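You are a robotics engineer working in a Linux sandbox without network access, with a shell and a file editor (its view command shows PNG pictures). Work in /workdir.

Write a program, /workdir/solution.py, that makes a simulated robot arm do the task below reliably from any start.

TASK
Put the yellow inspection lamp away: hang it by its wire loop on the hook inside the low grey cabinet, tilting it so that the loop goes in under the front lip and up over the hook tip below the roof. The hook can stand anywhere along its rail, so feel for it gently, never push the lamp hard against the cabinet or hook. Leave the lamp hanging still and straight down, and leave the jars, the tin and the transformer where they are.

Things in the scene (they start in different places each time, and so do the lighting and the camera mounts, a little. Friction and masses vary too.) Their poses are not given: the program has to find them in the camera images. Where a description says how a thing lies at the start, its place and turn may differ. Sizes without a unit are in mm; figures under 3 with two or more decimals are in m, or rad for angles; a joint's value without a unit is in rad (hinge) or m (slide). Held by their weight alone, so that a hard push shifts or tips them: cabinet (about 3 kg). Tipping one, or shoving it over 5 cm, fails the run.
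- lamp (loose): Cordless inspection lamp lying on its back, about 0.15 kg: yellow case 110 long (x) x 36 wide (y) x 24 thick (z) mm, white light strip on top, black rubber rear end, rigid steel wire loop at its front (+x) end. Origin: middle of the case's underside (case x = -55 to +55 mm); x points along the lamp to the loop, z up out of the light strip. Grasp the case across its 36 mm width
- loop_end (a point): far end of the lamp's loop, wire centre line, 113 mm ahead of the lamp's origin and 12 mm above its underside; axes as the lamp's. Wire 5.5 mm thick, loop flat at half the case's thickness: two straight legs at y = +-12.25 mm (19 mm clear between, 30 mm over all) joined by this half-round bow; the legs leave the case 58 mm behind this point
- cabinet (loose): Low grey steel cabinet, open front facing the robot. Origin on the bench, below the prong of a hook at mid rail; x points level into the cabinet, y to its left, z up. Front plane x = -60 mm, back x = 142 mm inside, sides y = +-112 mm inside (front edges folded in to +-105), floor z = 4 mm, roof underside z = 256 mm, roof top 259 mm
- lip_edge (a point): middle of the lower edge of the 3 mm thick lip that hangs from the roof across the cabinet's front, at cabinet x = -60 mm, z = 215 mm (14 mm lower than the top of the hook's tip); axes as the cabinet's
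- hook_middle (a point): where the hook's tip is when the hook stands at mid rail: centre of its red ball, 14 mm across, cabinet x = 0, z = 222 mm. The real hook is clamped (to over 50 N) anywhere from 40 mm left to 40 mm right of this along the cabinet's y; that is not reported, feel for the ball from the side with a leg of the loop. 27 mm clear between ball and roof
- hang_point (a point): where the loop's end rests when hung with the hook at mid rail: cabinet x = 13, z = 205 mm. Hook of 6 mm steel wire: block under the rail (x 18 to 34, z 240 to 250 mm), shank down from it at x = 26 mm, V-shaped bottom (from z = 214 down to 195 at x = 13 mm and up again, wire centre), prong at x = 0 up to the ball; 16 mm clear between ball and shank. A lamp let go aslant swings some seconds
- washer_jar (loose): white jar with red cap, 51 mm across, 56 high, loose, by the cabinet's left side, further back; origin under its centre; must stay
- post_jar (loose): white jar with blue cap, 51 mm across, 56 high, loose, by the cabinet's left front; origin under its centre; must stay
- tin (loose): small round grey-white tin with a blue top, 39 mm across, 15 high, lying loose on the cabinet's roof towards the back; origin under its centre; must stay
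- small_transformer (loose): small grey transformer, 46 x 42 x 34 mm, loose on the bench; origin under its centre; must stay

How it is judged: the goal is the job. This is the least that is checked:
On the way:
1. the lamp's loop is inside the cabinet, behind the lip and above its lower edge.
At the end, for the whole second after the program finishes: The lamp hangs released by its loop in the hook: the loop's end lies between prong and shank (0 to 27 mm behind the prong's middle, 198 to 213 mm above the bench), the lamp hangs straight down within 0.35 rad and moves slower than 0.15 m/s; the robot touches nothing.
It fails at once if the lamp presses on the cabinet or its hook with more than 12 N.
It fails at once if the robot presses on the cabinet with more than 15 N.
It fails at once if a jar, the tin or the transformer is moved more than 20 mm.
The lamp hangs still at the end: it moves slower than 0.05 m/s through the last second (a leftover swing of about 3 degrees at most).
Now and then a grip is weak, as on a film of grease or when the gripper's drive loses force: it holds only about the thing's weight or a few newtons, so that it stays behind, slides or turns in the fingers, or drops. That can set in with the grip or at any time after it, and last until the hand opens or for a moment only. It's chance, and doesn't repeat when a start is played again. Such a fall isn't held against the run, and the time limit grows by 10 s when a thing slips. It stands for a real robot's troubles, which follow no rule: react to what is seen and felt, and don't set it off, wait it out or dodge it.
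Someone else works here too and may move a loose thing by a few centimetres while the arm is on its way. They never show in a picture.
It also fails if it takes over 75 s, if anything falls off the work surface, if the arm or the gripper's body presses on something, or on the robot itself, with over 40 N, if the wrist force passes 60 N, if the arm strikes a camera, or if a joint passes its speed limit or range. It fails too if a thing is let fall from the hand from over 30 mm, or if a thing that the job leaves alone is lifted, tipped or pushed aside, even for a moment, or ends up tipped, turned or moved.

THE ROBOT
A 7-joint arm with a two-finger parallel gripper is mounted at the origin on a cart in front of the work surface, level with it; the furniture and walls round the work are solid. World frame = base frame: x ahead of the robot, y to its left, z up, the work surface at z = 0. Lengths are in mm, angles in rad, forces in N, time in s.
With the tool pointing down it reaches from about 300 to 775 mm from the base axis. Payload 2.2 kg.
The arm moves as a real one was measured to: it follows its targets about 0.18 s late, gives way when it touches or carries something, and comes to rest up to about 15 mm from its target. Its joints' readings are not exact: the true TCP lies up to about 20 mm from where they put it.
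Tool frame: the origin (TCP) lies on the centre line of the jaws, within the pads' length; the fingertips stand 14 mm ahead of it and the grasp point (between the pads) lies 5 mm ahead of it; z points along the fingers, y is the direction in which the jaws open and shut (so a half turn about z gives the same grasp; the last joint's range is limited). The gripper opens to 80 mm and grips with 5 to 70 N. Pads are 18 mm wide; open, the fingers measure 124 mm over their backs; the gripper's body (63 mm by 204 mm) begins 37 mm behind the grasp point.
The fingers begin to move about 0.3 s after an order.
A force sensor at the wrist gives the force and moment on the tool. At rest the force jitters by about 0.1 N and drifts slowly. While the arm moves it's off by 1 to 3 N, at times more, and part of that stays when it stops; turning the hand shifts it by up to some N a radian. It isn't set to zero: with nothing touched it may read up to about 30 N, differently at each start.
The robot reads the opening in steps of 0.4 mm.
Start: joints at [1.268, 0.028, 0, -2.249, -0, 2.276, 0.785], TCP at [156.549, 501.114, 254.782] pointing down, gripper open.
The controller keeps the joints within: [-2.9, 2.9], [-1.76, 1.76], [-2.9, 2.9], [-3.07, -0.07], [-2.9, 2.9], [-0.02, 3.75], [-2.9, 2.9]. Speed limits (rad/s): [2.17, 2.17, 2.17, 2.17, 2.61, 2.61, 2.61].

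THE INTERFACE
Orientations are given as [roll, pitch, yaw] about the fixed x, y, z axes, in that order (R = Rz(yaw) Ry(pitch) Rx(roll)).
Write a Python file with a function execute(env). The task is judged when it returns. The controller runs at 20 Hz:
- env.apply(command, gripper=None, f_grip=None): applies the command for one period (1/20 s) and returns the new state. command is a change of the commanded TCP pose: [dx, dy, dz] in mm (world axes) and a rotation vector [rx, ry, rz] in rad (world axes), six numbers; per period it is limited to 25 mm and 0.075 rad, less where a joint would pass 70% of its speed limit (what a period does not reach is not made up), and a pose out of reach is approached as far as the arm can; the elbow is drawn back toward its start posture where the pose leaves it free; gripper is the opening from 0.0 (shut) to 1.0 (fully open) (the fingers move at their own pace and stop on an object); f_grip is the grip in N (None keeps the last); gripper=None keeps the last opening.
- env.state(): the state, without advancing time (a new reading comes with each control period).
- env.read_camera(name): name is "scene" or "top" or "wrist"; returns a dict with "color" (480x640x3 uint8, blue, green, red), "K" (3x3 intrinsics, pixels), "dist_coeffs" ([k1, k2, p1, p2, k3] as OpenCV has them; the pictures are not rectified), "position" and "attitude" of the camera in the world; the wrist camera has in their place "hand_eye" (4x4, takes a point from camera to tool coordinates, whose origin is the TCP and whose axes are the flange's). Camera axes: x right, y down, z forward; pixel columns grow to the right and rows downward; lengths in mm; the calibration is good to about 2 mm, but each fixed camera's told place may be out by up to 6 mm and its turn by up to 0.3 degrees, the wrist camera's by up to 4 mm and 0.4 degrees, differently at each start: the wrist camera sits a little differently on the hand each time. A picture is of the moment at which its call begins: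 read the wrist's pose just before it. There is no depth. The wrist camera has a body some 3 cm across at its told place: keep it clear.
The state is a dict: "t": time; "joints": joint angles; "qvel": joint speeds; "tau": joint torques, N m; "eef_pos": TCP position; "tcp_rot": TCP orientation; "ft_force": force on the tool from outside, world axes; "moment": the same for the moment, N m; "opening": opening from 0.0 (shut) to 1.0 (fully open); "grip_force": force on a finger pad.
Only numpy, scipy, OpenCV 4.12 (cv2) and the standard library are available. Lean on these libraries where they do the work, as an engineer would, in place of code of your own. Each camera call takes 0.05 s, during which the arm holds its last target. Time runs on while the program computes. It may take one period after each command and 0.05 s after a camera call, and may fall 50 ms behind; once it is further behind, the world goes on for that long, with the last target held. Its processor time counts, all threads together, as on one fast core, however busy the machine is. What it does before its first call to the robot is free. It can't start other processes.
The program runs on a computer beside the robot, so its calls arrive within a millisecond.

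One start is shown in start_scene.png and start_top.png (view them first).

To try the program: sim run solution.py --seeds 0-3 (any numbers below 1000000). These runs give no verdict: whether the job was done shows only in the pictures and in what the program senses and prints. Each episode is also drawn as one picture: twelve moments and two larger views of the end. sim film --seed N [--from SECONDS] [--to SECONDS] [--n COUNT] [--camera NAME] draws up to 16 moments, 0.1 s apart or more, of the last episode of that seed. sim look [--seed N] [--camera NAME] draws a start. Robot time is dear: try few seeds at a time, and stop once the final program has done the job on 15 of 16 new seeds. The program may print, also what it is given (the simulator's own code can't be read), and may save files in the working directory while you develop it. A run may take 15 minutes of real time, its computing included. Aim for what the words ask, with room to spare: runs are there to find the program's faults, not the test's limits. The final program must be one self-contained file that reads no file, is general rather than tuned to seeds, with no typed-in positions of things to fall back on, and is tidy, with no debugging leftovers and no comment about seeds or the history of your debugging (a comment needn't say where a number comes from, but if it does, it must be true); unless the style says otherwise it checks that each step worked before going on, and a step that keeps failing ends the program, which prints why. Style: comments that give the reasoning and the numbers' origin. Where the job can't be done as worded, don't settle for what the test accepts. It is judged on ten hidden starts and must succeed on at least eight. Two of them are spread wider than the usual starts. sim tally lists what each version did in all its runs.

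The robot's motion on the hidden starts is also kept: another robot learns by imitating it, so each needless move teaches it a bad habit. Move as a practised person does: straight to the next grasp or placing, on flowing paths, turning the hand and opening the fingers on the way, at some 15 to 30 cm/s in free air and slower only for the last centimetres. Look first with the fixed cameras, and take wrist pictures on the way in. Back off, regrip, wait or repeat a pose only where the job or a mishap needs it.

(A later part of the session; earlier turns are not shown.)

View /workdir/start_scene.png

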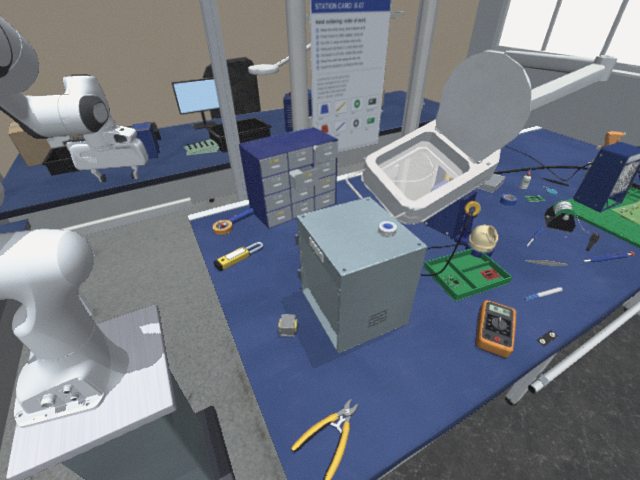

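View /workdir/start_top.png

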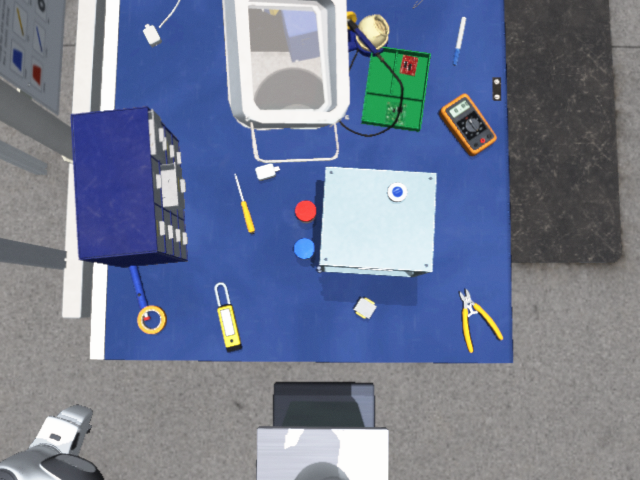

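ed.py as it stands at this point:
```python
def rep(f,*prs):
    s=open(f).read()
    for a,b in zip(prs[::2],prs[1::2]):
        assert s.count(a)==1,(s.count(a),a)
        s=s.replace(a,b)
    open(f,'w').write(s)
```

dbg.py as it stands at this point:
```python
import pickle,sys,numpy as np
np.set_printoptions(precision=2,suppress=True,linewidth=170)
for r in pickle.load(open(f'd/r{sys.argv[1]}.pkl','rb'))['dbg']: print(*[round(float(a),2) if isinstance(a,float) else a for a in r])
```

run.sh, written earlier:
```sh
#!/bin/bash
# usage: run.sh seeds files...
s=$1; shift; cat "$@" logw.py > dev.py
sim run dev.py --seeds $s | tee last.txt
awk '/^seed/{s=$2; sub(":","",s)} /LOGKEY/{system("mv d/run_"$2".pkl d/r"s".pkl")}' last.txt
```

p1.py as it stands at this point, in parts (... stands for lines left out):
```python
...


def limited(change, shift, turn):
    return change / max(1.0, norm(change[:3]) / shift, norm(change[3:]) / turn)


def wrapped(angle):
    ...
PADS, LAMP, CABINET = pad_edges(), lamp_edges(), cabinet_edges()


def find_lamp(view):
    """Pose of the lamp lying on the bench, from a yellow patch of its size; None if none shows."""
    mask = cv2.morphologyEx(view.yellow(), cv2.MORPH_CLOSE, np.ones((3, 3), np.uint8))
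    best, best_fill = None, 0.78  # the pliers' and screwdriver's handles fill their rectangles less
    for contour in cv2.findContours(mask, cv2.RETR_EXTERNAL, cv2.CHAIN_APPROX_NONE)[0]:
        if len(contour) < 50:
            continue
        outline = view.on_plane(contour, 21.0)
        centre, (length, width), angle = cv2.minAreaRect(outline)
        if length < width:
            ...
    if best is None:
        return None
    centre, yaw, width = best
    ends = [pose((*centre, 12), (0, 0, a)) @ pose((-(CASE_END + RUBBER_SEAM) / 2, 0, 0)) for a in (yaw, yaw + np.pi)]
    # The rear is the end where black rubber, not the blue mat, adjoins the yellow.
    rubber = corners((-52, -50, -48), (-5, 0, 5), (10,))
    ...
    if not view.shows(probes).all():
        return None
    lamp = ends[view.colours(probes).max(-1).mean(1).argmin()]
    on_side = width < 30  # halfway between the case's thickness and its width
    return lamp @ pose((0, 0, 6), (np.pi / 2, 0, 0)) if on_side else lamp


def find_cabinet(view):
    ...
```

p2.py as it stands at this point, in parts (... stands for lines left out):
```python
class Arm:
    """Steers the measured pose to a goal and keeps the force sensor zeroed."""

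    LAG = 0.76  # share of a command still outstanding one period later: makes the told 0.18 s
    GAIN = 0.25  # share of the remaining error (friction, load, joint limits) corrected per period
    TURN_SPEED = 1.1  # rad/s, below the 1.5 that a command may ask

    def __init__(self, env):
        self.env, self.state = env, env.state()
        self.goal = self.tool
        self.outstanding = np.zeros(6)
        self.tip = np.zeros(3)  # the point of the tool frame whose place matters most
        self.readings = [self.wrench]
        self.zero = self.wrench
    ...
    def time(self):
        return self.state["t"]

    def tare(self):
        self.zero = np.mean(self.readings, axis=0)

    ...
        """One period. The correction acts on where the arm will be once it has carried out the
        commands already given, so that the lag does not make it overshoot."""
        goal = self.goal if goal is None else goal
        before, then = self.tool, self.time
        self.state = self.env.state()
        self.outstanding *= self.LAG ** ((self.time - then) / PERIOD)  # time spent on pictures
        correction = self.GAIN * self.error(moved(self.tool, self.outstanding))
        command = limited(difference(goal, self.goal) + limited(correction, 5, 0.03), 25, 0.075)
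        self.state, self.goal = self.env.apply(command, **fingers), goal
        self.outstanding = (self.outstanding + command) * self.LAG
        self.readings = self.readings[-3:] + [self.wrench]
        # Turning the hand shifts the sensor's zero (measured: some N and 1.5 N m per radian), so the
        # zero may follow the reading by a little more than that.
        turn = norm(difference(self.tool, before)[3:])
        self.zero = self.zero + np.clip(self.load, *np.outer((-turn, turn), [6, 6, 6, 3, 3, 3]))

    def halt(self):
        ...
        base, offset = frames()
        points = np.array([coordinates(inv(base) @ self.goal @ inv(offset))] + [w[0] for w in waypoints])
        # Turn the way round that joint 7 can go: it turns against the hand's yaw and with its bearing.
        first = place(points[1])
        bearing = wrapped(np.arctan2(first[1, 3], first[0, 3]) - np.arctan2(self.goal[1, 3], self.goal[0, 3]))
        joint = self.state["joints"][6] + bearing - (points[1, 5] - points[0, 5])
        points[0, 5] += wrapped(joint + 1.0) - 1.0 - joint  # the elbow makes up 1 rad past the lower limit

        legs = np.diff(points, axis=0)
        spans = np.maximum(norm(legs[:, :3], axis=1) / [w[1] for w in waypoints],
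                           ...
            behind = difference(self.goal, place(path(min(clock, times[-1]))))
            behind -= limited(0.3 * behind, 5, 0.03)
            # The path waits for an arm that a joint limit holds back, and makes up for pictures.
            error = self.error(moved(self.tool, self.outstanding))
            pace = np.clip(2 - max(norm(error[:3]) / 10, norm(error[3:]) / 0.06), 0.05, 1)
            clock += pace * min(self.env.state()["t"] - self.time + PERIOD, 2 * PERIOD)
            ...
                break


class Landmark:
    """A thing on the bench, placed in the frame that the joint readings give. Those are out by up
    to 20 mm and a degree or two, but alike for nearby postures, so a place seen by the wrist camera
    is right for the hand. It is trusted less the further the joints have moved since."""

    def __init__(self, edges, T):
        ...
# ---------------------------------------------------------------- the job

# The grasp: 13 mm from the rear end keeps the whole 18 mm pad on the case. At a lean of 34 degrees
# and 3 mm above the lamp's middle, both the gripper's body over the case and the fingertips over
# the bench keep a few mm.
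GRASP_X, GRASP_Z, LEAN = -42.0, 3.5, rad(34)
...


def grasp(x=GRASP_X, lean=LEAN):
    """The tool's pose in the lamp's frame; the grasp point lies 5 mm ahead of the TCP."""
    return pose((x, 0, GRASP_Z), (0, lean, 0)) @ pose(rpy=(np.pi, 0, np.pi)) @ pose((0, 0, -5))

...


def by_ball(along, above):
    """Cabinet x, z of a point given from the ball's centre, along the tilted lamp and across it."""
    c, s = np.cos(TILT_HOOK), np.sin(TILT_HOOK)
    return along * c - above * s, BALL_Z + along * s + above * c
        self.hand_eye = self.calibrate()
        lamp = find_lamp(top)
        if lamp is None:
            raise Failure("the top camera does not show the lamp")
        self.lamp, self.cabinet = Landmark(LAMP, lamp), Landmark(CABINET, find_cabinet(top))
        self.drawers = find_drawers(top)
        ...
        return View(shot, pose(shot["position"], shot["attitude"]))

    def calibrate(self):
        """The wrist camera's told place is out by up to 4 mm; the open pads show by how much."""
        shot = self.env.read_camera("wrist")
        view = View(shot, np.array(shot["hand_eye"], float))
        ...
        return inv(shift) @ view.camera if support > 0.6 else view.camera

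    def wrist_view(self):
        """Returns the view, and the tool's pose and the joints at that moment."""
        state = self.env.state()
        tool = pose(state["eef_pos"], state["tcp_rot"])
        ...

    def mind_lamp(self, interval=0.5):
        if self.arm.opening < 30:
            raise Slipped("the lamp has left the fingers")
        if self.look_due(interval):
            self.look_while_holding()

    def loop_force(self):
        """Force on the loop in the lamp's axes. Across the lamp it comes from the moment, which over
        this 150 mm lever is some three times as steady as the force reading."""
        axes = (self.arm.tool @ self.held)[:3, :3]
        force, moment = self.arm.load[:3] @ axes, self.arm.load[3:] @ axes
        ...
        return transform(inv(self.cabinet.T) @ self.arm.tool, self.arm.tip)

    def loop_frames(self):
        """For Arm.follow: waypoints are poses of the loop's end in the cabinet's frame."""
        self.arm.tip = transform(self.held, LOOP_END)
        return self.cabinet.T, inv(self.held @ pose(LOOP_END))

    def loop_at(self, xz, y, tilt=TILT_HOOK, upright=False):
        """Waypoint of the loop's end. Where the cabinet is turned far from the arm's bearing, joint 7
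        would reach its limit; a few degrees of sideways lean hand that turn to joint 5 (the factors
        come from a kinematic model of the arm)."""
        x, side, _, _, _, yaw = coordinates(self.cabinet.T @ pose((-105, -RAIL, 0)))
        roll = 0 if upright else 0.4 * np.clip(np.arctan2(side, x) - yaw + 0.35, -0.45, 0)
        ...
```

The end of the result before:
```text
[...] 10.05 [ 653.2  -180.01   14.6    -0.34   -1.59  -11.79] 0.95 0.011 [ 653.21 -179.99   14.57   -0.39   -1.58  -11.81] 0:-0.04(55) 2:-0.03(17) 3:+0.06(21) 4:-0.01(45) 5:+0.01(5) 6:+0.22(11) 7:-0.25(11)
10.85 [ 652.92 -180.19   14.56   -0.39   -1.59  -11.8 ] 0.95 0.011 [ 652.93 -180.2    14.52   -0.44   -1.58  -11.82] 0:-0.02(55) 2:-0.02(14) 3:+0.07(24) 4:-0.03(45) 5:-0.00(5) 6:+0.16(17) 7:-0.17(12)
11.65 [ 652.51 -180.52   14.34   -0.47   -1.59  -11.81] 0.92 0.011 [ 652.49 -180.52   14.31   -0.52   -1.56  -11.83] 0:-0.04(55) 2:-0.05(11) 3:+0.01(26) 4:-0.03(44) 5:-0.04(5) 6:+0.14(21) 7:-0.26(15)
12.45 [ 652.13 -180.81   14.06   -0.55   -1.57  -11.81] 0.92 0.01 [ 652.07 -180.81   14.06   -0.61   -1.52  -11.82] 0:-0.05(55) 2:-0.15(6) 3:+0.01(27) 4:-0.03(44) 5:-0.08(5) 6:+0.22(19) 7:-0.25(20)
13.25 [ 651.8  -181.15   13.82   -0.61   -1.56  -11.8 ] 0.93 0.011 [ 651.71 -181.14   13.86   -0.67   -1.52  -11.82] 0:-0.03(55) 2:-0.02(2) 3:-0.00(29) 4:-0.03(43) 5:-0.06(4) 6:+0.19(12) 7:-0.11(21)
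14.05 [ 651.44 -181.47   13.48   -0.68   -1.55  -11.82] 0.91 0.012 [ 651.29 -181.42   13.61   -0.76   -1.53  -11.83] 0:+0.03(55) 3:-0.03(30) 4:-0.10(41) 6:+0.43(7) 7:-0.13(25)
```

```bash
cd /workdir; python3 - <<'E'
from ed import rep
rep('p1.py','''    """Pose of the lamp lying on the bench, from a yellow patch of its size; None if none shows."""''',
'''    """The lamp on the bench, from a yellow patch of its size: (pose, whether it lies on its narrow
    side), or None if it does not show whole."""''','def find_lamp(view):','def find_lamp(view, bench=0.0):','view.on_plane(contour, 21.0)','view.on_plane(contour, bench + 21)  # where the rounded case is widest',
'''    ends = [pose((*centre, 12), (0, 0, a)) @ pose((-(CASE_END + RUBBER_SEAM) / 2, 0, 0)) for a in (yaw, yaw + np.pi)]''',
'''    ends = [pose((*centre, bench + 12), (0, 0, heading)) @ pose(-X * (CASE_END + RUBBER_SEAM) / 2)
            for heading in (yaw, yaw + np.pi)]''',
'''    on_side = width < 30  # halfway between the case's thickness and its width
    return lamp @ pose((0, 0, 6), (np.pi / 2, 0, 0)) if on_side else lamp
''','''    return lamp, width < 31  # between the case's thickness and its width
''')
s=open('p1.py').read()
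s+='''

def find_clutter(view, lamp, cabinet):
    """Mask of the bare mat (counting the lamp's own place), and boxes round the jars and the
    transformer: the patches of their size that are not mat."""
    def outline(T, *ranges):
        return cv2.convexHull(np.int32(view.project(transform(T, corners(*ranges)))))

    blue, green, red = cv2.split(cv2.blur(view.image, (3, 3)).astype(np.float32))
    mat = np.uint8((blue > 1.25 * green) & (red > 0.6 * green) & (red < green))  # the blue cap has less red
    cv2.fillConvexPoly(mat, outline(lamp, (-62, 122), (-24, 24), (-12, 12)), 1)
    things = cv2.fillConvexPoly(1 - mat, outline(cabinet, (FRONT, BACK), (-SIDE, SIDE + 8), (0, ROOF)), 0)
    things = cv2.morphologyEx(things, cv2.MORPH_OPEN, cv2.getStructuringElement(cv2.MORPH_ELLIPSE, (11, 11)))
    boxes = []
    for contour in cv2.findContours(things, cv2.RETR_LIST, cv2.CHAIN_APPROX_SIMPLE)[0]:
        column, row = np.int32(contour.mean((0, 1)))
        colour = view.image[row, column]
        height = 56 if colour.max() > 1.6 * colour.min() else 34  # a jar's coloured cap, or grey iron
        centre, (a, b), angle = cv2.minAreaRect(view.on_plane(contour, height))
        if 30 < max(a, b) < 70:
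            half = max(a, b) / 2 + 1
            boxes.append((pose((*centre, 0), (0, 0, rad(angle))), (-half, -half, 0), (half, half, height)))
    return mat, boxes
'''
open('p1.py','w').write(s)

rep('p2.py','''    LAG = 0.76  # share of a command still outstanding one period later: makes the told 0.18 s
    GAIN = 0.25  # share of the remaining error (friction, load, joint limits) corrected per period
''','''    LAG = 0.62  # per period and stage of a two-stage model of the arm, for the told 0.18 s delay
    GAIN = 0.25  # share of the remaining error (friction, load, joint limits) corrected per period
    LEAD = 1.5  # the command also leads by this times the error, to get past about 3 mm of friction
''','''        self.outstanding = np.zeros(6)
''','''        self.outstanding = np.zeros((2, 6))  # commands not yet carried out, by stage
        self.lead = np.zeros(6)
        self.turning = 0.0  # intended turn not yet carried out
''','''        before, then = self.tool, self.time
        self.state = self.env.state()
        self.outstanding *= self.LAG ** ((self.time - then) / PERIOD)  # time spent on pictures
        correction = self.GAIN * self.error(moved(self.tool, self.outstanding))
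        command = limited(difference(goal, self.goal) + limited(correction, 5, 0.03), 25, 0.075)
        self.state, self.goal = self.env.apply(command, **fingers), goal
        self.outstanding = (self.outstanding + command) * self.LAG
''','''        then, self.state = self.time, self.env.state()
        for _ in range(round((self.time - then) / PERIOD)):  # periods spent on pictures
            self.carry_out(0)
        advance = difference(goal, self.goal)
        lead = self.LEAD * limited(difference(self.goal, self.expected), 3, 0.012)
        command = limited(advance + limited(self.GAIN * self.error(self.expected), 5, 0.03) + lead - self.lead, 25, 0.075)
        self.carry_out(command - lead + self.lead)
        self.state, self.goal, self.lead = self.env.apply(command, **fingers), goal, lead
''','''        turn = norm(difference(self.tool, before)[3:])
''','''        self.turning = 0.8 * self.turning + norm(advance[3:])
        turn = 0.2 * self.turning
''','''    def tare(self):''','''    @property
    def expected(self):
        return moved(self.tool, self.outstanding.sum(0))

    def carry_out(self, command):
        self.outstanding[0] += command
        self.outstanding[1] += (1 - self.LAG) * self.outstanding[0]
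        self.outstanding *= self.LAG

    def tare(self):''','error = self.error(moved(self.tool, self.outstanding))','error = self.error(self.expected)',
'''        first = place(points[1])
        bearing = wrapped(np.arctan2(first[1, 3], first[0, 3]) - np.arctan2(self.goal[1, 3], self.goal[0, 3]))
        joint = self.state["joints"][6] + bearing - (points[1, 5] - points[0, 5])
        points[0, 5] += wrapped(joint + 1.0) - 1.0 - joint  # the elbow makes up 1 rad past the lower limit
''','''        for point in points[1:]:
            joint = self.state["joints"][6] + bearing(place(point)) - bearing(self.goal) - (point[5] - points[0, 5])
            point[5] += joint - (wrapped(joint + 0.7) - 0.7)  # the elbow helps out at the lower limit
''')
rep('p1.py','''    return change / max(1.0, norm(change[:3]) / shift, norm(change[3:]) / turn)
''','''    return change / np.repeat([max(1.0, norm(change[:3]) / shift), max(1.0, norm(change[3:]) / turn)], 3)


def bearing(T):
    """Direction in which a pose lies from the robot's base."""
    return np.arctan2(T[1, 3], T[0, 3])
''')
s=open('p2.py').read()
open('p2.py','w').write(s[:s.index('class Landmark')].rstrip()+'\n')
E
cat > p3.py <<'E'


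class Landmark:
    """A thing on the bench, placed in the frame that the joint readings give. Those are out by up
    to 20 mm and a degree or two, but alike for nearby postures, so a place seen by the wrist camera
    is right for the hand. It is trusted less the further the joints have moved since."""

    def __init__(self, edges, T):
        self.edges, self.T = edges, T
        self.covariance = spread((12, 12, 8), (1, 1, 2))
        self.joints = None  # at the last sighting

    @property
    def seen(self):
        return self.joints is not None

    def update(self, view, joints):
        travel = norm(joints - self.joints) if self.seen else 0
        covariance = self.covariance + spread(0.5 + 5 * travel, 0.05 + 0.3 * travel)
        T, covariance, support = self.edges.fit(view, self.T, covariance)
        DBG('lamp' if self.edges is LAMP else 'cab', CD(T), support, np.sqrt(np.diag(covariance))[:3])
        if support > 0.7:
            self.T, self.covariance, self.joints = T, covariance, joints
        return support > 0.7


# ---------------------------------------------------------------- the job

# The grasp: 13 mm from the rear end keeps the whole 18 mm pad on the case. At a lean of 34 degrees
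# and 3.5 mm above the lamp's middle, both the gripper's body over the case and the fingertips over
# the bench keep about 3 mm.
GRASP_X, GRASP_Z, LEAN = -42.0, 3.5, rad(34)
REACH = LOOP_END[0] - GRASP_X  # from the pads to the loop's end
GRIP_FORCE = 65.0  # the lamp's weight acts some 45 mm ahead of the pads and must not turn it
OPEN = 64.0  # 14 mm to each side of the case, yet narrow enough to miss things lying beside it

# The lamp's tilt above level. Under the lip a flat tilt keeps the wrist within reach of a near
# cabinet. At 44 degrees there are 14 mm to spare between loop over ball and case under lip. At 53
# the gripper's body is still about 10 mm outside the cabinet; any flatter means more swing.
TILT_ENTRY, TILT_HOOK, TILT_RELEASE = rad(38), rad(44), rad(53)
SWEEP_START = RAIL + LEG_TO_BALL + 5  # 5 mm clear of a hook at the rail's left end

# Balls (x, y, z, radius) in the tool frame that stand for the hand when clearances are checked.
HAND = np.array([(0, y, 0, 13) for y in (-38, 38)]  # fingers
                + [(0, y, -62, 32) for y in (-72, -36, 0, 36, 72)]  # body
                + [(x, y, -36, 5) for x in (-18, 18) for y in np.linspace(-98, 98, 11)]  # its lower edges
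                + [(85, -21, -80, 16)]  # camera
                + [(0, 55, -125, 34), (0, 0, -125, 48), (0, 0, -190, 50), (0, 0, -255, 55)])  # wrist


def grasp(x=GRASP_X, lean=LEAN, turn=0.0):
    """The tool's pose in the lamp's frame; the grasp point lies 5 mm ahead of the TCP."""
    return pose((x, 0, GRASP_Z), (0, lean, turn)) @ pose(rpy=(np.pi, 0, np.pi)) @ pose(-5 * Z)


def by_ball(along, above):
    """Cabinet x, z of a point given from the ball's centre, along the tilted lamp and across it."""
    c, s = np.cos(TILT_HOOK), np.sin(TILT_HOOK)
    return along * c - above * s, BALL_Z + along * s + above * c


# Where the loop's end is held to feel for the ball: the ball is abreast of a leg's straight part
# (which begins 12 mm from the end), and the leg a little low, where it would still meet the prong.
FEELER = by_ball(17, -2.5)


class Job:
    def __init__(self, env):
        self.env = env
        self.top = self.top_view()
        self.hand_eye = self.calibrate()
        self.bench = 0.0  # the bench's height according to the joint readings
        self.lamp = self.on_side = None
        if not self.spot_lamp(self.top):
            raise Failure("the top camera does not show the lamp")
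        self.cabinet = Landmark(CABINET, find_cabinet(self.top))
        self.mat, self.clutter = find_clutter(self.top, self.lamp.T, self.cabinet.T)
        self.clutter += find_drawers(self.top)
        self.arm = Arm(env)
        self.grasped = self.held = None  # the lamp's pose in the tool frame, at the grasp and now
        self.first_fit = None  # what the wrist picture gave for that pose at the grasp
        self.hook_y = None
        self.last_look = self.cabinet_sighted = -np.inf

    # ------------------------------------------------------------ looking and feeling

    def top_view(self):
        shot = self.env.read_camera("top")
        return View(shot, pose(shot["position"], shot["attitude"]))

    def calibrate(self):
        """The wrist camera's told place is out by up to 4 mm; the open pads show by how much."""
        shot = self.env.read_camera("wrist")
        view = View(shot, np.array(shot["hand_eye"], float))
        shift, _, support = PADS.fit(view, np.eye(4), spread(2.5, 0.1))
        DBG('pads', CD(shift), support)
        return inv(shift) @ view.camera if support > 0.6 else view.camera

    def wrist_view(self):
        """Returns the view, and the tool's pose and the joints at that moment."""
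        state = self.env.state()
        tool = pose(state["eef_pos"], state["tcp_rot"])
        view = View(self.env.read_camera("wrist"), tool @ self.hand_eye)
        body_row = view.project(transform(tool, [(22, 25, -32)]))[0, 1]  # the gripper body's edge
        view.hidden[int(body_row):] = 255
        self.last_look = state["t"]
        return view, tool, np.array(state["joints"])

    def look_due(self, interval):
        return self.arm.time - self.last_look > interval - PERIOD / 2

    def spot_lamp(self, view, bench=0.0):
        found = find_lamp(view, bench)
        if found:
            self.lamp, self.on_side = Landmark(LAMP, found[0]), found[1]
        return bool(found)

    def look_at_lamp(self):
        """Update the lying lamp, searching the whole wrist picture if it is not where it was."""
        view, _, joints = self.wrist_view()
        if not (self.lamp.seen and self.lamp.update(view, joints)):
            if not self.spot_lamp(view, self.bench):
                return False
            if not self.on_side:
                self.lamp.update(view, joints)
        return True

    def fit_in_hand(self, view, tool):
        """The pads fix the lamp's roll and yaw; it can only slide between them and pitch."""
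        T, _, support = LAMP.fit(view.relative_to(tool), self.grasped, spread((2, 0.5, 2), (0.05, 3, 0.05)))
        return T if support > 0.6 else None

    def lamp_in_hand(self, view, tool):
        """Only the lamp's rear end shows now. That gives its pitch less well than the pictures
        before the grasp did, so the fit serves to tell the change since the grasp."""
        fit = self.fit_in_hand(view, tool)
        if fit is None:
            raise Slipped("the lamp has turned or slid in the fingers")
        return fit @ inv(self.first_fit) @ self.grasped

    def mind_lamp(self, interval):
        """Check the lamp's seat in the fingers, and with the same picture the cabinet's place."""
        if self.arm.opening < 30:
            raise Slipped("the lamp has left the fingers")
        if not self.look_due(interval):
            return
        view, tool, joints = self.wrist_view()
        now = self.lamp_in_hand(view, tool)
        shift = norm(transform(now, LOOP_END) - transform(self.grasped, LOOP_END))
        DBG('held', shift, CD(inv(self.grasped) @ now))
        if shift > 12:
            raise Slipped("the lamp has turned in the fingers")
        self.held = now if shift > 3 else self.grasped  # less is within the fit's scatter
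        self.look_at_cabinet(view, tool, joints)

    def look_at_cabinet(self, view, tool, joints):
        fingers = np.r_[corners((-10, 10), (-32, 32), (-6, 10)), corners((-12, 12), (-42, 42), (-32,))]
        view.hide(transform(tool, fingers))
        view.hide(transform(tool @ self.held, corners((RUBBER_END - 1, -25), (-19, 19), (-12, 12))))
        sill = transform(self.cabinet.T, [corners((FRONT + 25,), np.linspace(-SIDE, SIDE, 20), (0,))])
        if view.shows(view.project(sill)).mean() < 0.35:
            return
        if not self.cabinet.update(view, joints):
            anew = Landmark(CABINET, search_cabinet(view, self.cabinet.T))
            if not anew.update(view, joints):
                return
            self.cabinet = anew
        self.cabinet_sighted = self.last_look

    def loop_force(self):
        """Force on the loop in the lamp's axes. Across the lamp it comes from the moment, which over
        this long lever is some three times as steady as the force reading."""
        axes = (self.arm.tool @ self.held)[:3, :3]
        force, moment = self.arm.load[:3] @ axes, 1000 * self.arm.load[3:] @ axes
        return np.array([force[0], moment[2] / REACH, -moment[1] / REACH])

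    def pressing(self, limit):
        """Whether the loop feels more than the limit, or the whole hand 3 N more (its error in motion)."""
        return norm(self.loop_force()[1:]) > limit or norm(self.arm.load[:3]) > limit + 3

    # ------------------------------------------------------------ places

    def loop_position(self, held=None):
        held = self.held if held is None else held
        return transform(inv(self.cabinet.T) @ self.arm.tool @ held, LOOP_END)

    def loop_frames(self):
        """For Arm.follow: waypoints are poses of the loop's end in the cabinet's frame."""
        self.arm.tip = transform(self.held, LOOP_END)
        return self.cabinet.T, inv(self.held @ pose(LOOP_END))

    def hook_frames(self):
        """The same, with y counted from the hook."""
        base, offset = self.loop_frames()
        return base @ pose(self.hook_y * Y), offset

    def loop_at(self, xz, y, tilt=TILT_HOOK):
        """Waypoint of the loop's end. Where the cabinet is turned far from the arm's bearing, joint 7
        would reach its limit; a few degrees of sideways lean hand that turn to joint 5 (the factors
        come from a kinematic model of the arm). The lamp is let go without that lean."""
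        hand = self.cabinet.T @ pose((-105, -RAIL, 0))
        excess = np.clip(bearing(hand) - coordinates(hand)[5] + 0.35, -0.45, 0)
        roll = 0.4 * excess if tilt < TILT_RELEASE else 0
        return coordinates(pose((xz[0], y, xz[1]), (roll, 0, 0)) @ pose(rpy=(0, -tilt, 0)))

    def clearance(self, tool, balls=HAND):
        """Least gap to the cabinet (whose hinges add 8 mm on the left) and the other things."""
        gaps = []
        for T, low, high in [(self.cabinet.T, (FRONT, -SIDE, 0), (BACK, SIDE + 8, ROOF))] + self.clutter:
            centres = transform(inv(T) @ tool, balls[:, :3])
            gaps.append(norm(centres - np.clip(centres, low, high), axis=1) - balls[:, 3])
        return np.min(gaps)

    def room_for(self, lamp, x, lean, turn):
        """Clearance of a grasp, or -1 if joint 7 or the wrist could not take it up."""
        aside = wrapped(bearing(lamp) - coordinates(lamp)[5] - turn - 2) + 2
        if not -0.8 < aside < (1.8 if lean else 4.6):
            return -1.0
        return self.clearance(lamp @ grasp(x, lean, turn))

    def best_grasp(self, options):
        """The first option with ample room, else the roomiest, or None if all are too tight."""
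        rooms = []
        for option in options:
            rooms.append(self.room_for(self.lamp.T, *option))
            if rooms[-1] > 15:
                return option
        DBG('rooms', np.array(rooms))
        return options[np.argmax(rooms)] if max(rooms) > 5 else None

    def shift_hand(self, shifts, speed, watch=None):
        """Move the hand without turning it, by shifts from where it is along the cabinet's axes."""
        base = self.cabinet.T
        frames = base, inv(base) @ self.arm.goal
        return self.arm.follow(lambda: frames, [((*shift, 0, 0, 0), speed) for shift in shifts], watch)

    # ------------------------------------------------------------ taking the lamp

    def pick_up(self):
        # Where a neighbour is in the way the hand comes in askew, and the closing jaws turn the lamp.
        options = [(GRASP_X, LEAN, turn) for turn in (0, -0.15, 0.15, -0.3, 0.3)]
        for _ in range(6):
            if self.on_side:
                self.tip_over()
            elif not self.best_grasp(options):
                self.move_to_free_spot()
            elif self.take(options) and self.measure_grasp():
                return
        raise Failure("the lamp could not be grasped")

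    def take(self, options):
        """Come down on the lamp, looking on the way, and close the jaws. Returns the grasp made, or
        None if the lamp turned out to lie otherwise or something was touched."""
        arm, choice = self.arm, self.best_grasp(options)
        lean, sighted, seen_at = choice[1], False, 0

        def frames():
            return self.lamp.T @ pose(choice[0] * X, choice[2] * Z), grasp(0, choice[1])

        def watch(progress):
            nonlocal choice, sighted
            if progress < 1.2:
                arm.tare()
            if 0.85 < progress < 2.8 and self.look_due(0.25):
                before = self.lamp
                sighted = self.look_at_lamp()
                if self.lamp is not before:  # found anew: there must be height left to steer there
                    revised = self.best_grasp(options)
                    far = norm(self.lamp.T[:2, 3] - before.T[:2, 3]) > 8
                    if not revised or self.on_side or (far and progress > 1.8):
                        return True
                    choice = revised
                if progress > 2 and not sighted and (self.lamp.seen or lean > 0):
                    return True
            return norm(arm.load[:3]) > 8

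        # At first the hand is nearly upright, so that the camera sees the whole lamp.
        waypoints = [((25, 0, 125, 0, min(0, rad(12) - lean), 0), 260),
                     ((10, 0, 35, 0, -0.1 * lean, 0), 160), ((0, 0, 0, 0, 0, 0), 70)]
        if lean <= 0:  # among other things: straight down
            waypoints = [((0, *point[1:]), speed) for point, speed in waypoints]
        arm.tip = np.zeros(3)
        arm.step(gripper=OPEN / 80)
        if not arm.follow(frames, waypoints, watch, tolerance=2):
            DBG('take halted', arm.load)
            return None
        arm.set_fingers(0, GRIP_FORCE)
        DBG('closed', choice, arm.opening, arm.load)
        if 33 < arm.opening < 39:
            return choice
        arm.set_fingers(OPEN)
        return None

    def measure_grasp(self):
        """Find the lamp's pose in the closed hand. Its pitch is that of the lamp lying on the bench;
        the jaws have squared and centred it, and the picture gives its place between them."""
        view, tool, _ = self.wrist_view()
        x, _, z, _, pitch, _ = coordinates(grasp() @ inv(tool) @ self.lamp.T @ pose(GRASP_X * X))
        guess = inv(grasp()) @ pose((x, 0, z), pitch * Y) @ pose(-GRASP_X * X)
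        self.grasped = self.held = LAMP.fit(view.relative_to(tool), guess, spread((2, 1, 2), 0.05))[0]
        self.first_fit = self.fit_in_hand(view, tool)
        DBG('grasp', CD(grasp() @ guess), CD(grasp() @ self.held), self.first_fit is not None and CD(grasp() @ self.first_fit))
        if self.first_fit is None or norm((grasp() @ self.held)[:3, 3]) > 5:
            self.arm.set_fingers(OPEN)
            return False
        self.lamp.T = tool @ self.held
        self.bench = self.lamp.T[2, 3] - 12
        if not self.cabinet.seen:
            self.cabinet.T[2, 3] = self.bench
        return True

    # ------------------------------------------------------------ hanging it

    def way_to_cabinet(self):
        """Lift, then swing round the cabinet's left front corner, no wider than needed. The last
        waypoint is high enough for the wrist camera to see the cabinet's floor past the lamp."""
        base, offset = self.loop_frames()
        lifted = coordinates(inv(base) @ self.arm.goal @ inv(offset)) + (-10, 0, 80, 0, rad(-6), 0)
        balls = np.r_[HAND, [(*self.arm.tip, 16)]]
        for y in np.clip(lifted[1], SWEEP_START + 5, 170) + np.arange(0, 161, 40):
            via = self.loop_at((-95, 250), y, rad(40))
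            between = lifted + np.outer(np.linspace(0.3, 1, 6), via - lifted)
            if all(self.clearance(base @ pose(p[:3], p[3:]) @ offset, balls) > 35 for p in between) or y > lifted[1]:
                break
        return [(lifted, 170), (via, 250)]

    def bring_inside(self):
        """Carry the lamp over, pass the loop 12 mm under the lip and push it up beside the rail's end."""
        arm = self.arm
        way_in = [(self.loop_at((-76, 200), SWEEP_START + 3, TILT_ENTRY), 170),
                  (self.loop_at((-45, 200), SWEEP_START, rad(41)), 100),
                  (self.loop_at(FEELER, SWEEP_START), 80)]
        approach = self.way_to_cabinet()

        def watch(progress):
            entering = progress - len(approach)
            if entering < 0.5:
                arm.tare()
            self.mind_lamp(0.25)
            TR('in %.1f' % progress, self)
            return self.pressing(2.5) or (entering > 0.9 and arm.time - self.cabinet_sighted > 1.5)

        for _ in range(3):
            if arm.follow(self.loop_frames, approach + way_in, watch, tolerance=4):
                return
            print("The way into the cabinet was not clear; backing out to look again.")
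            arm.follow(self.loop_frames, [(self.loop_at((-50, 195), SWEEP_START), 60)] * int(self.loop_position()[0] > -50)
                       + [(self.loop_at((-105, 200), SWEEP_START, TILT_ENTRY), 100)])
            self.cabinet = Landmark(CABINET, pose(self.bench * Z) @ find_cabinet(self.top_view()))
            approach = [(self.loop_at((-95, 300), 30, rad(48)), 120)]
        raise Failure("the loop could not be brought into the cabinet")

    def feel_for_hook(self, place):
        """Sweep the loop to the right until its right leg touches the ball."""
        start, end = self.loop_position()[1], LEG_TO_BALL - RAIL - 12
        self.hook_y = None
        self.arm.tare()

        def watch(_):
            TR('feel', self)
            if self.loop_force()[1] > 0.6:  # the reading scatters by about 0.1 N
                self.hook_y = self.loop_position()[1] - LEG_TO_BALL
                return True
            self.mind_lamp(0.6)
            return self.pressing(2.5)

        self.arm.follow(self.loop_frames, [(self.loop_at(place, y), 25) for y in (start - 4, end + 4, end)], watch)
        DBG('hook', self.hook_y)
        return self.hook_y is not None

    def hook_on(self):
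        """Lift the loop round and over the ball, lower it between ball and shank, steepen the lamp,
        and set the loop down in the V. If it catches, or nothing carries it, go back the same way."""
        arm, passed, slipped = self.arm, 0, False
        # Over the ball the wire's centre keeps 14 mm or more from the ball's, 4 more than touching.
        over = [(self.loop_at(by_ball(11, 4), LEG_TO_BALL + 3), 40),
                (self.loop_at(by_ball(5, 14), LEG_TO_BALL - 4), 40),
                (self.loop_at(by_ball(10, 14), 0), 40),
                (self.loop_at(by_ball(15, 7), 0), 20),
                (self.loop_at(by_ball(16, -2), 0), 20),
                (self.loop_at((14.5, 220), 0), 25),
                (self.loop_at((HANG_X, HANG_Z + 7), 0, TILT_RELEASE), 10)]

        def mind_slip():
            # Once the loop is round the ball a weak grip only lets it down into the hook.
            nonlocal slipped
            try:
                self.mind_lamp(0.4)
            except Slipped:
                if passed < 3 or arm.opening < 30:
                    raise
                slipped = True

        def threading(progress):
            nonlocal passed
            passed = int(progress)
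            TR('over %.1f' % progress, self)
            if passed >= 3:  # give way sideways, so that the ball centres the loop
                side = self.loop_force()[1]
                self.hook_y += 0.4 * (side - np.clip(side, -0.5, 0.5))
            mind_slip()
            return self.pressing(3.5 if passed else 6)

        def landed(_):
            TR('seat', self)
            return self.loop_force()[2] > 0.7 or self.pressing(2.5)

        carried = False
        if arm.follow(self.hook_frames, over, threading):
            arm.tare()
            down = [(self.loop_at((HANG_X, HANG_Z - 8), 0, TILT_RELEASE), 12)]
            carried = not arm.follow(self.hook_frames, down, landed, tolerance=1)
        now = self.lamp_in_hand(*self.wrist_view()[:2])
        slipped |= norm(self.loop_position(now) - self.loop_position()) > 5
        x, _, z = self.loop_position(now if slipped else None)
        DBG('seat', carried, slipped, self.loop_position(), self.loop_position(now), self.hook_y)
        if (carried or slipped) and abs(x - HANG_X) < 10 and abs(z - HANG_Z) < 8:
            return True
        print("The loop is not in the hook; feeling for it again.")
        back = over[:passed][::-1] + [(self.loop_at(by_ball(-10, 2), LEG_TO_BALL + 6), 40)]
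        arm.follow(self.hook_frames, back, lambda progress: progress > 1 and self.pressing(6))
        return False

    def hang(self):
        self.bring_inside()
        place = FEELER
        for _ in range(3):
            if self.feel_for_hook(place):
                if self.hook_on():
                    return
                y, back = min(SWEEP_START + 4, self.hook_y + LEG_TO_BALL + 14), []
            else:
                print("The loop did not meet the ball; feeling lower, for the hook's wire.")
                y, place = SWEEP_START + 4, by_ball(14, -12)
                back = [(self.loop_at(by_ball(-25, -5), self.loop_position()[1]), 60)]
            again = [(self.loop_at(by_ball(-25, -5), y), 80), (self.loop_at(place, y), 50)]
            self.arm.tare()
            if not self.arm.follow(self.loop_frames, back + again, lambda _: self.pressing(4), tolerance=2):
                raise Failure("the loop is caught inside the cabinet")
        raise Failure("the loop could not be put on the hook")

    def let_go(self):
        """Open, and draw the hand up and back to where its camera sees the hanging lamp."""
        self.arm.set_fingers(OPEN)
        self.arm.tip = np.zeros(3)
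        self.shift_hand([(-35, 0, 80)], 150)

    def hanging_lamp(self):
        """Cabinet x, y of the lower end of the yellow case if it shows below the hook, else None."""
        view = self.wrist_view()[0].relative_to(self.cabinet.T)
        space = corners((FRONT, 110), (self.hook_y - 45, self.hook_y + 45), (40, 150))
        region = cv2.fillConvexPoly(np.zeros_like(view.hidden), cv2.convexHull(np.int32(view.project(space))), 255)
        mask = cv2.morphologyEx(view.yellow() & region & ~view.hidden, cv2.MORPH_OPEN, np.ones((3, 3), np.uint8))
        columns = np.flatnonzero(mask.any(0))
        if len(columns) < 15:
            return None
        row = int(np.percentile(mask[:, columns].argmax(0), 25))  # the picture is upside down
        column = np.nonzero(mask[row:row + 12])[1].mean()
        return view.on_plane((column, row), HANG_Z - LOOP_END[0] + RUBBER_SEAM)[0]

    def await_rest(self, deadline):
        """The hand cannot reach the hanging lamp to steady it, so watch the swing die away. The
        allowed 3 degrees are 8 mm at the case's lower end; wait for less than half of that."""
        track = []
        while self.arm.time < deadline:
            self.arm.step()
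            track = track[-9:] + [self.hanging_lamp()]  # a second: more than one swing of 0.7 s
            places = [place for place in track if place is not None]
            if len(track) == 10 and not places:
                raise Slipped("the lamp does not hang on the hook")
            if len(places) == 10:
                swing = norm(np.ptp(places, axis=0)) / 2
                DBG('swing', np.mean(places, 0), np.ptp(places, axis=0) / 2)
                if swing < 3.5:
                    if norm(np.mean(places, axis=0) - (HANG_X - 12, self.hook_y)) > 25:
                        raise Failure("the lamp has come to rest, but not straight below the hook")
                    return
        raise Failure("the lamp is still swinging and time is up")

    # ------------------------------------------------------------ after a mishap

    def droop(self):
        """The angle by which the lamp has turned about the pads."""
        view, tool, _ = self.wrist_view()
        view, fits = view.relative_to(tool), []
        for angle in rad(np.arange(0, 141, 14)):
            guess = self.grasped @ pose(GRASP_X * X, angle * Y) @ pose(-GRASP_X * X)
            T, _, support = LAMP.fit(view, guess, spread((3, 0.5, 3), (0.05, 6, 0.05)))
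            fits.append((support, difference(T, self.grasped)[4]))
        DBG('droop', np.array(fits).T)
        return max(fits)[1]

    def lay_down(self):
        """Put a lamp that has turned in the fingers back where it lay. The pads go down an arc about
        the loop's old place, so the loop meets the bench first and the bench turns the lamp flat."""
        arm = self.arm
        frames = self.lamp.T @ pose(GRASP_X * X), inv(self.grasped @ pose(GRASP_X * X))
        x, y, z = (inv(frames[0]) @ arm.tool @ inv(frames[1]))[:3, 3]
        arc = [((REACH * (1 - np.cos(a)), 0, REACH * np.sin(a), 0, -a / 2, 0), 130) for a in rad([90, 70, 45, 20])]
        if np.hypot(x, y) < 70:  # hardly under way: straight back down
            way = [((0, 0, min(z, 20), 0, 0, 0), 130)]
        else:
            carry = REACH + 70  # a dangling loop passes over the jars
            x, _, z = transform(inv(self.cabinet.T) @ arm.tool, 5 * Z)
            if self.loop_position()[1] < SIDE + 40:  # the loop has to come out under the lip first
                turned = self.grasped @ pose(GRASP_X * X, self.droop() * Y) @ pose(-GRASP_X * X)
                loop = self.loop_position(turned)
                back, up = min(-40, FRONT - 25 - loop[0]), min(carry - z, 195 - loop[2])
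                self.shift_hand([(-25, 0, up), (back, 0, up), (back - 5, 0, carry - z)], 130)
            else:
                self.shift_hand([(0, 0, carry - z)], 200)
            way = [((REACH, 0, carry - 12, 0, rad(-45), 0), 180)] + arc

        def watch(progress):
            if progress < 1:
                arm.tare()
            return arm.opening < 30 or norm(arm.load[:3]) > 20

        if arm.opening > 30:
            arm.follow(lambda: frames, way + [((0, 0, 1, 0, 0, 0), 60)], watch, tolerance=2)

    def recover(self):
        """After a slip: get the lamp out of the hand and find where it lies."""
        arm = self.arm
        arm.tip = np.zeros(3)
        arm.halt()
        if 30 < arm.opening < 45:
            self.lay_down()
        laid = 30 < arm.opening < 45
        arm.set_fingers(OPEN)
        if laid:
            return
        self.shift_hand([(-40, 0, 230 - arm.tool[2, 3])], 200)
        if self.spot_lamp(self.wrist_view()[0], self.bench) or self.spot_lamp(self.top_view()):
            return
        # Swing the arm about its base, out of the top camera's way.
        frames = np.eye(4), arm.goal
        arm.follow(lambda: frames, [((0, 0, 60, 0, 0, 1.0 - bearing(arm.goal)), 30)])
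        if not self.spot_lamp(self.top_view()):
            raise Failure("the lamp has fallen where the cameras do not show it")

    def free_spot(self):
        """The nearest place on bare mat, left of the cabinet, with ample room for the leaning grasp."""
        footprint = corners(np.arange(-70, 131, 10), np.arange(-35, 36, 7), (0,))
        spots = [pose((x, y, self.bench + 12)) for x in range(400, 541, 20) for y in range(40, 301, 20)]
        for spot in sorted(spots, key=lambda spot: norm(spot[:3, 3] - self.lamp.T[:3, 3])):
            columns, rows = np.int32(self.top.project(transform(spot, footprint))).T
            if self.mat[rows, columns].all() and self.room_for(spot, GRASP_X, LEAN, 0) > 35:
                return spot
        raise Failure("there is no free place to lay the lamp")

    def move_to_free_spot(self):
        """The leaning hand has no room where the lamp lies: move it with a plain grasp first."""
        options = [(x, lean, turn) for lean in (0, rad(-18)) for x in (0, -20, 20, -42, 42) for turn in (0, np.pi)]
        if not self.best_grasp(options):
            raise Failure("the lamp lies where the hand cannot reach it")
        spot, choice = self.free_spot(), self.take(options)
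        if not choice:
            return
        arm = self.arm
        frames = np.eye(4), inv(self.lamp.T) @ arm.tool
        lifted = coordinates(self.lamp.T) + (0, 0, 75, 0, 0, 0)
        way = [(lifted, 150)]
        x, y, _ = (inv(self.cabinet.T) @ self.lamp.T)[:3, 3]
        if y < SIDE + 60 and x > FRONT - 140:  # draw it clear of the cabinet before turning it
            way.append((lifted + np.r_[self.cabinet.T[:3, 0] * (FRONT - 140 - x), 0, 0, 0], 200))
        way += [(coordinates(spot) + (0, 0, z, 0, 0, 0), speed) for z, speed in ((75, 250), (15, 150), (-12, 35))]

        def touched_down(progress):
            if progress < len(way) - 1.7:
                arm.tare()
            return arm.load[2] > 4 or arm.opening < 30

        arm.follow(lambda: frames, way, touched_down)
        if arm.opening < 30:
            raise Slipped("the lamp has left the fingers")
        self.lamp = Landmark(LAMP, spot)
        arm.set_fingers(OPEN)
        self.shift_hand([(0, 0, 35)], 150)

    def tip_over(self):
        """A lamp that fell on its narrow side is tipped flat by a push on its upper edge."""
        arm, lamp = self.arm, self.lamp.T
        strokes = [(x, lean, turn, side) for x in (0, -35, 35) for lean in (0, rad(-18))
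                   for turn in (0, np.pi) for side in (-1, 1)]

        def room(stroke):
            *hold, side = stroke
            return min(25, *(self.room_for(lamp @ pose((0, side * y, 20)), *hold) for y in (-45, 15)))

        x, lean, turn, side = stroke = max(strokes, key=room)
        if room(stroke) < 5:
            raise Failure("the lamp lies on its side where the hand cannot reach it")
        arm.step(gripper=0)
        # The fingertips pass 27 mm above the bench: under the standing case's top, over the fallen one's.
        way = [((0, side * y, z, 0, 0, 0), speed)
               for y, z, speed in ((-42, 90, 250), (-42, 21, 120), (5, 21, 50), (10, 170, 200))]
        arm.follow(lambda: (lamp, grasp(x, lean, turn)), way)
        arm.set_fingers(OPEN)
        self.lamp, self.on_side = Landmark(LAMP, lamp @ pose(side * 30 * Y)), False
        self.look_at_lamp()


def execute(env):
    try:
        job, deadline = Job(env), 73.0  # the last of the 75 s is needed for the judging
        for _ in range(4):
            try:
                job.pick_up()
                job.hang()
                job.let_go()
                job.await_rest(deadline)
                print("The lamp hangs still on the hook.")
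                return
            except Slipped as mishap:
                print(f"Mishap: {mishap}; taking it again.")
                job.recover()
        raise Failure("the lamp keeps slipping")
    except Failure as failure:
        print(f"Stopped: {failure}.")
E
./run.sh 2 p1.py p2.py p3.py; python3 dbg.py 2 | awk '!/TR feel|TR in|swing/||NR%5==0'
```

```text
seed 2: ran (17.35 s)
  peaks (forces smoothed over 0.04 s; joint_speed as a share of its limit): {'wrist_N': 6.81, 'joint_speed': 0.67}; upsets: ['lamp was moved 19 mm at 2.0 s']
  printed:
    The loop did not meet the ball; feeling lower, for the hook's wire.
    The loop did not meet the ball; feeling lower, for the hook's wire.
    Stopped: the loop is caught inside the cabinet.
    LOGKEY 473599
seed 2 drawn, picture: /workdir/pics/film_11_2.png
1 run
0.1 pads [-1.74  0.22 -0.28 -0.08  0.    0.07] 0.89
2.1 lamp [516.67 126.86  18.87   0.67  -1.38 -13.58] 0.94 [0.83 0.39 1.24]
2.35 lamp [515.39 125.29  19.05   0.6   -1.54 -13.58] 0.96 [0.37 0.13 0.68]
2.6 lamp [513.76 124.61  19.07   0.42  -1.41 -13.55] 0.99 [0.22 0.07 0.51]
2.85 lamp [513.24 123.72  19.09   0.35  -1.46 -13.63] 0.98 [0.21 0.08 0.8 ]
3.1 lamp [512.94 123.44  17.76   0.46  -1.25 -13.6 ] 1.0 [0.14 0.12 0.67]
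3.35 lamp [512.57 123.46  18.32   0.52  -1.14 -13.61] 1.0 [0.13 0.12 0.61]
4.4 closed (-42.0, np.float64(0.5934119456780721), 0) 35.39 [ 0.47  0.33 -1.33 -0.01 -0.14 -0.02]
4.45 grasp [-2.55  0.    2.65 -0.   -0.2   0.  ] [-1.83  0.1   1.61  0.   -0.2  -0.  ] [-1.81  0.28  0.36  0.    0.92 -0.01]
4.5 TR in 0.2 [-82.08 259.91  14.12] [-0.13 -0.16  0.24] [-3.88 -2.57  6.37]
4.7 held 0.27 [-0.   -0.01 -0.06  0.    0.11 -0.  ]
4.75 TR in 0.6 [-81.61 258.24  22.37] [ 0.16  0.12 -0.02] [-8.94  0.26 27.8 ]
4.95 held 0.23 [-0.05 -0.04  0.21 -0.   -0.01 -0.  ]
5.0 TR in 1.0 [-85.68 260.89  61.28] [-0.86 -0.05 -0.54] [-9.6  -2.3  31.15]
5.2 held 0.39 [-0.04 -0.07  0.35 -0.   -0.02  0.  ]
5.25 TR in 1.3 [-90.06 255.13 109.79] [ 1.03  0.12 -0.14] [ -7.26 -10.69  38.93]
5.45 held 0.12 [-0.02 -0.05 -0.05  0.    0.03 -0.  ]
5.5 TR in 1.7 [-86.04 233.67 167.95] [0.09 0.39 0.09] [-14.42 -23.85  49.76]
5.7 held 0.25 [-0.   -0.05  0.02 -0.    0.14  0.  ]
5.75 TR in 2.0 [-92.22 192.43 237.29] [ 1.97  0.59 -0.35] [ -7.8  -22.35  12.69]
5.95 held 0.1 [-0.01 -0.08  0.17 -0.    0.06  0.  ]
5.95 cab [ 657.44 -177.45   12.64   -0.05   -0.15  -12.13] 0.96 [4.8  7.58 5.38]
5.9 TR in 2.2 [-109.43  170.84  241.81] [-0.29 -0.07 -0.83] [  1.68 -23.19  -5.58]
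6.2 held 0.2 [ 0.   -0.05  0.01 -0.    0.11  0.  ]
6.2 cab [ 658.39 -179.8    11.97    0.2    -0.63  -11.8 ] 1.0 [4.66 6.36 4.89]
6.45 held 0.06 [ 0.02 -0.04  0.05 -0.    0.01  0.  ]
6.45 cab [ 658.56 -181.31   10.41    0.21   -0.68  -11.72] 1.0 [4.73 5.18 4.49]
6.6 TR in 3.6 [-84.61  68.75 201.51] [-1.16  0.26 -0.31] [24.35 -5.18 -0.72]
6.7 held 0.25 [-0.01 -0.05  0.22 -0.   -0.01  0.  ]
6.7 cab [ 658.82 -181.5    10.75    0.16   -0.74  -11.7 ] 1.0 [4.86 5.06 4.5 ]
6.8 TR in 4.1 [-62.79  72.69 204.79] [ 0.96 -0.31 -0.24] [20.36 -9.71 -4.22]
6.95 held 0.23 [ 0.   -0.06  0.19 -0.   -0.02  0.  ]
6.95 cab [ 655.79 -180.09   13.04    0.04   -1.04  -11.72] 1.0 [3.97 4.83 4.21]
7.0 TR in 4.2 [-36.09  67.7  200.16] [1.55 0.04 0.09] [12.52 -4.06  3.09]
7.2 held 0.16 [-0.03 -0.05  0.14 -0.   -0.01 -0.  ]
7.2 cab [ 655.05 -179.98   13.51   -0.07   -1.3   -11.7 ] 1.0 [3.64 4.78 4.19]
7.15 TR in 4.4 [-24.19  64.19 198.66] [ 0.58  0.16 -0.52] [11.87 -0.18 10.73]
7.45 held 0.17 [-0.02 -0.04  0.14 -0.   -0.01 -0.  ]
7.45 cab [ 653.79 -179.12   15.1    -0.12   -1.54  -11.67] 1.0 [0.25 0.26 0.36]
7.7 held 0.07 [-0.04 -0.05  0.11 -0.    0.05 -0.  ]
7.7 cab [ 653.72 -179.55   15.05   -0.17   -1.63  -11.68] 0.99 [0.19 0.17 0.28]
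7.85 TR in 5.0 [ 12.83  68.77 228.61] [-0.28 -0.24 -0.06] [ 1.02 -2.    3.34]
7.95 held 0.1 [-0.03 -0.02  0.04 -0.    0.06 -0.  ]
7.95 cab [ 653.53 -179.91   14.84   -0.22   -1.58  -11.76] 0.97 [0.17 0.15 0.21]
8.05 TR feel [ 14.79  68.   230.45] [ 0.34  0.02 -0.12] [-1.54 -3.15  1.55]
8.3 TR feel [ 15.    63.22 230.44] [-0.09  0.01 -0.09] [-1.81 -3.42  1.55]
8.55 held 0.07 [-0.05 -0.05  0.09 -0.    0.06 -0.  ]
8.55 cab [ 653.37 -180.16   14.66   -0.27   -1.6   -11.77] 0.95 [0.16 0.14 0.2 ]
8.75 TR feel [ 15.37  53.02 230.1 ] [ 0.05 -0.02 -0.05] [-2.17 -3.46  1.94]
9.0 TR feel [ 15.44  45.98 229.75] [-0.08 -0.02  0.01] [-2.12 -2.71  2.24]
9.15 held 0.13 [-0.04 -0.02  0.02  0.    0.07 -0.  ]
9.15 cab [ 653.05 -180.35   14.46   -0.34   -1.59  -11.79] 0.95 [0.15 0.12 0.19]
9.2 TR feel [ 15.72  41.52 229.98] [-0.27  0.04 -0.02] [-2.39 -3.44  2.18]
9.45 TR feel [ 15.9   35.02 231.32] [ 0.59 -0.02  0.03] [-2.71 -3.58  0.69]
9.7 TR feel [ 15.85  33.48 231.18] [-0.    0.2  -0.63] [-3.78 -8.78  0.83]
9.75 held 0.17 [-0.03  0.    0.12 -0.   -0.03 -0.  ]
9.75 cab [ 652.78 -180.81   14.38   -0.42   -1.6   -11.82] 0.94 [0.14 0.11 0.18]
9.85 hook None
12.5 TR feel [ 18.16  71.26 223.51] [ 0.33 -0.08  0.31] [ 0.13 -0.65 -0.4 ]
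12.55 held 0.09 [-0.03 -0.03  0.04 -0.    0.06 -0.  ]
12.55 cab [ 653.6  -179.84   14.44   -0.38   -1.6   -11.82] 0.97 [0.18 0.15 0.21]
12.7 TR feel [ 17.59  68.85 222.51] [ 0.11 -0.08 -0.11] [ 0.03 -2.81  0.58]
12.95 TR feel [ 18.3   63.16 222.7 ] [ 0.12 -0.01  0.06] [-0.37 -2.06  0.41]
13.15 held 0.1 [-0.05 -0.07  0.15 -0.    0.05 -0.  ]
13.15 cab [ 653.42 -180.12   14.44   -0.37   -1.61  -11.81] 0.95 [0.16 0.14 0.2 ]
13.4 TR feel [ 18.88  54.62 222.38] [-0.28 -0.02  0.03] [-1.27 -3.81  0.72]
13.65 TR feel [ 18.98  48.61 222.21] [ 0.27  0.   -0.02] [-1.47 -4.12  0.89]
13.75 held 0.07 [-0.05 -0.05  0.1  -0.    0.05 -0.  ]
13.75 cab [ 652.98 -180.42   14.34   -0.39   -1.6   -11.8 ] 0.95 [0.14 0.12 0.18]
13.85 TR feel [ 19.41  44.2  222.26] [-0.13 -0.08 -0.07] [-1.85 -4.72  0.89]
14.1 TR feel [ 19.38  37.05 222.13] [ 0.21 -0.03 -0.05] [-1.9  -4.35  0.98]
14.35 held 0.07 [-0.05 -0.04  0.11 -0.    0.05 -0.  ]
14.35 cab [ 652.62 -180.67   14.22   -0.46   -1.6   -11.8 ] 0.94 [0.14 0.1  0.17]
14.55 TR feel [ 19.52  29.49 222.12] [-1.25  0.13 -0.6 ] [-2.96 -8.95  1.05]
14.7 hook None
```

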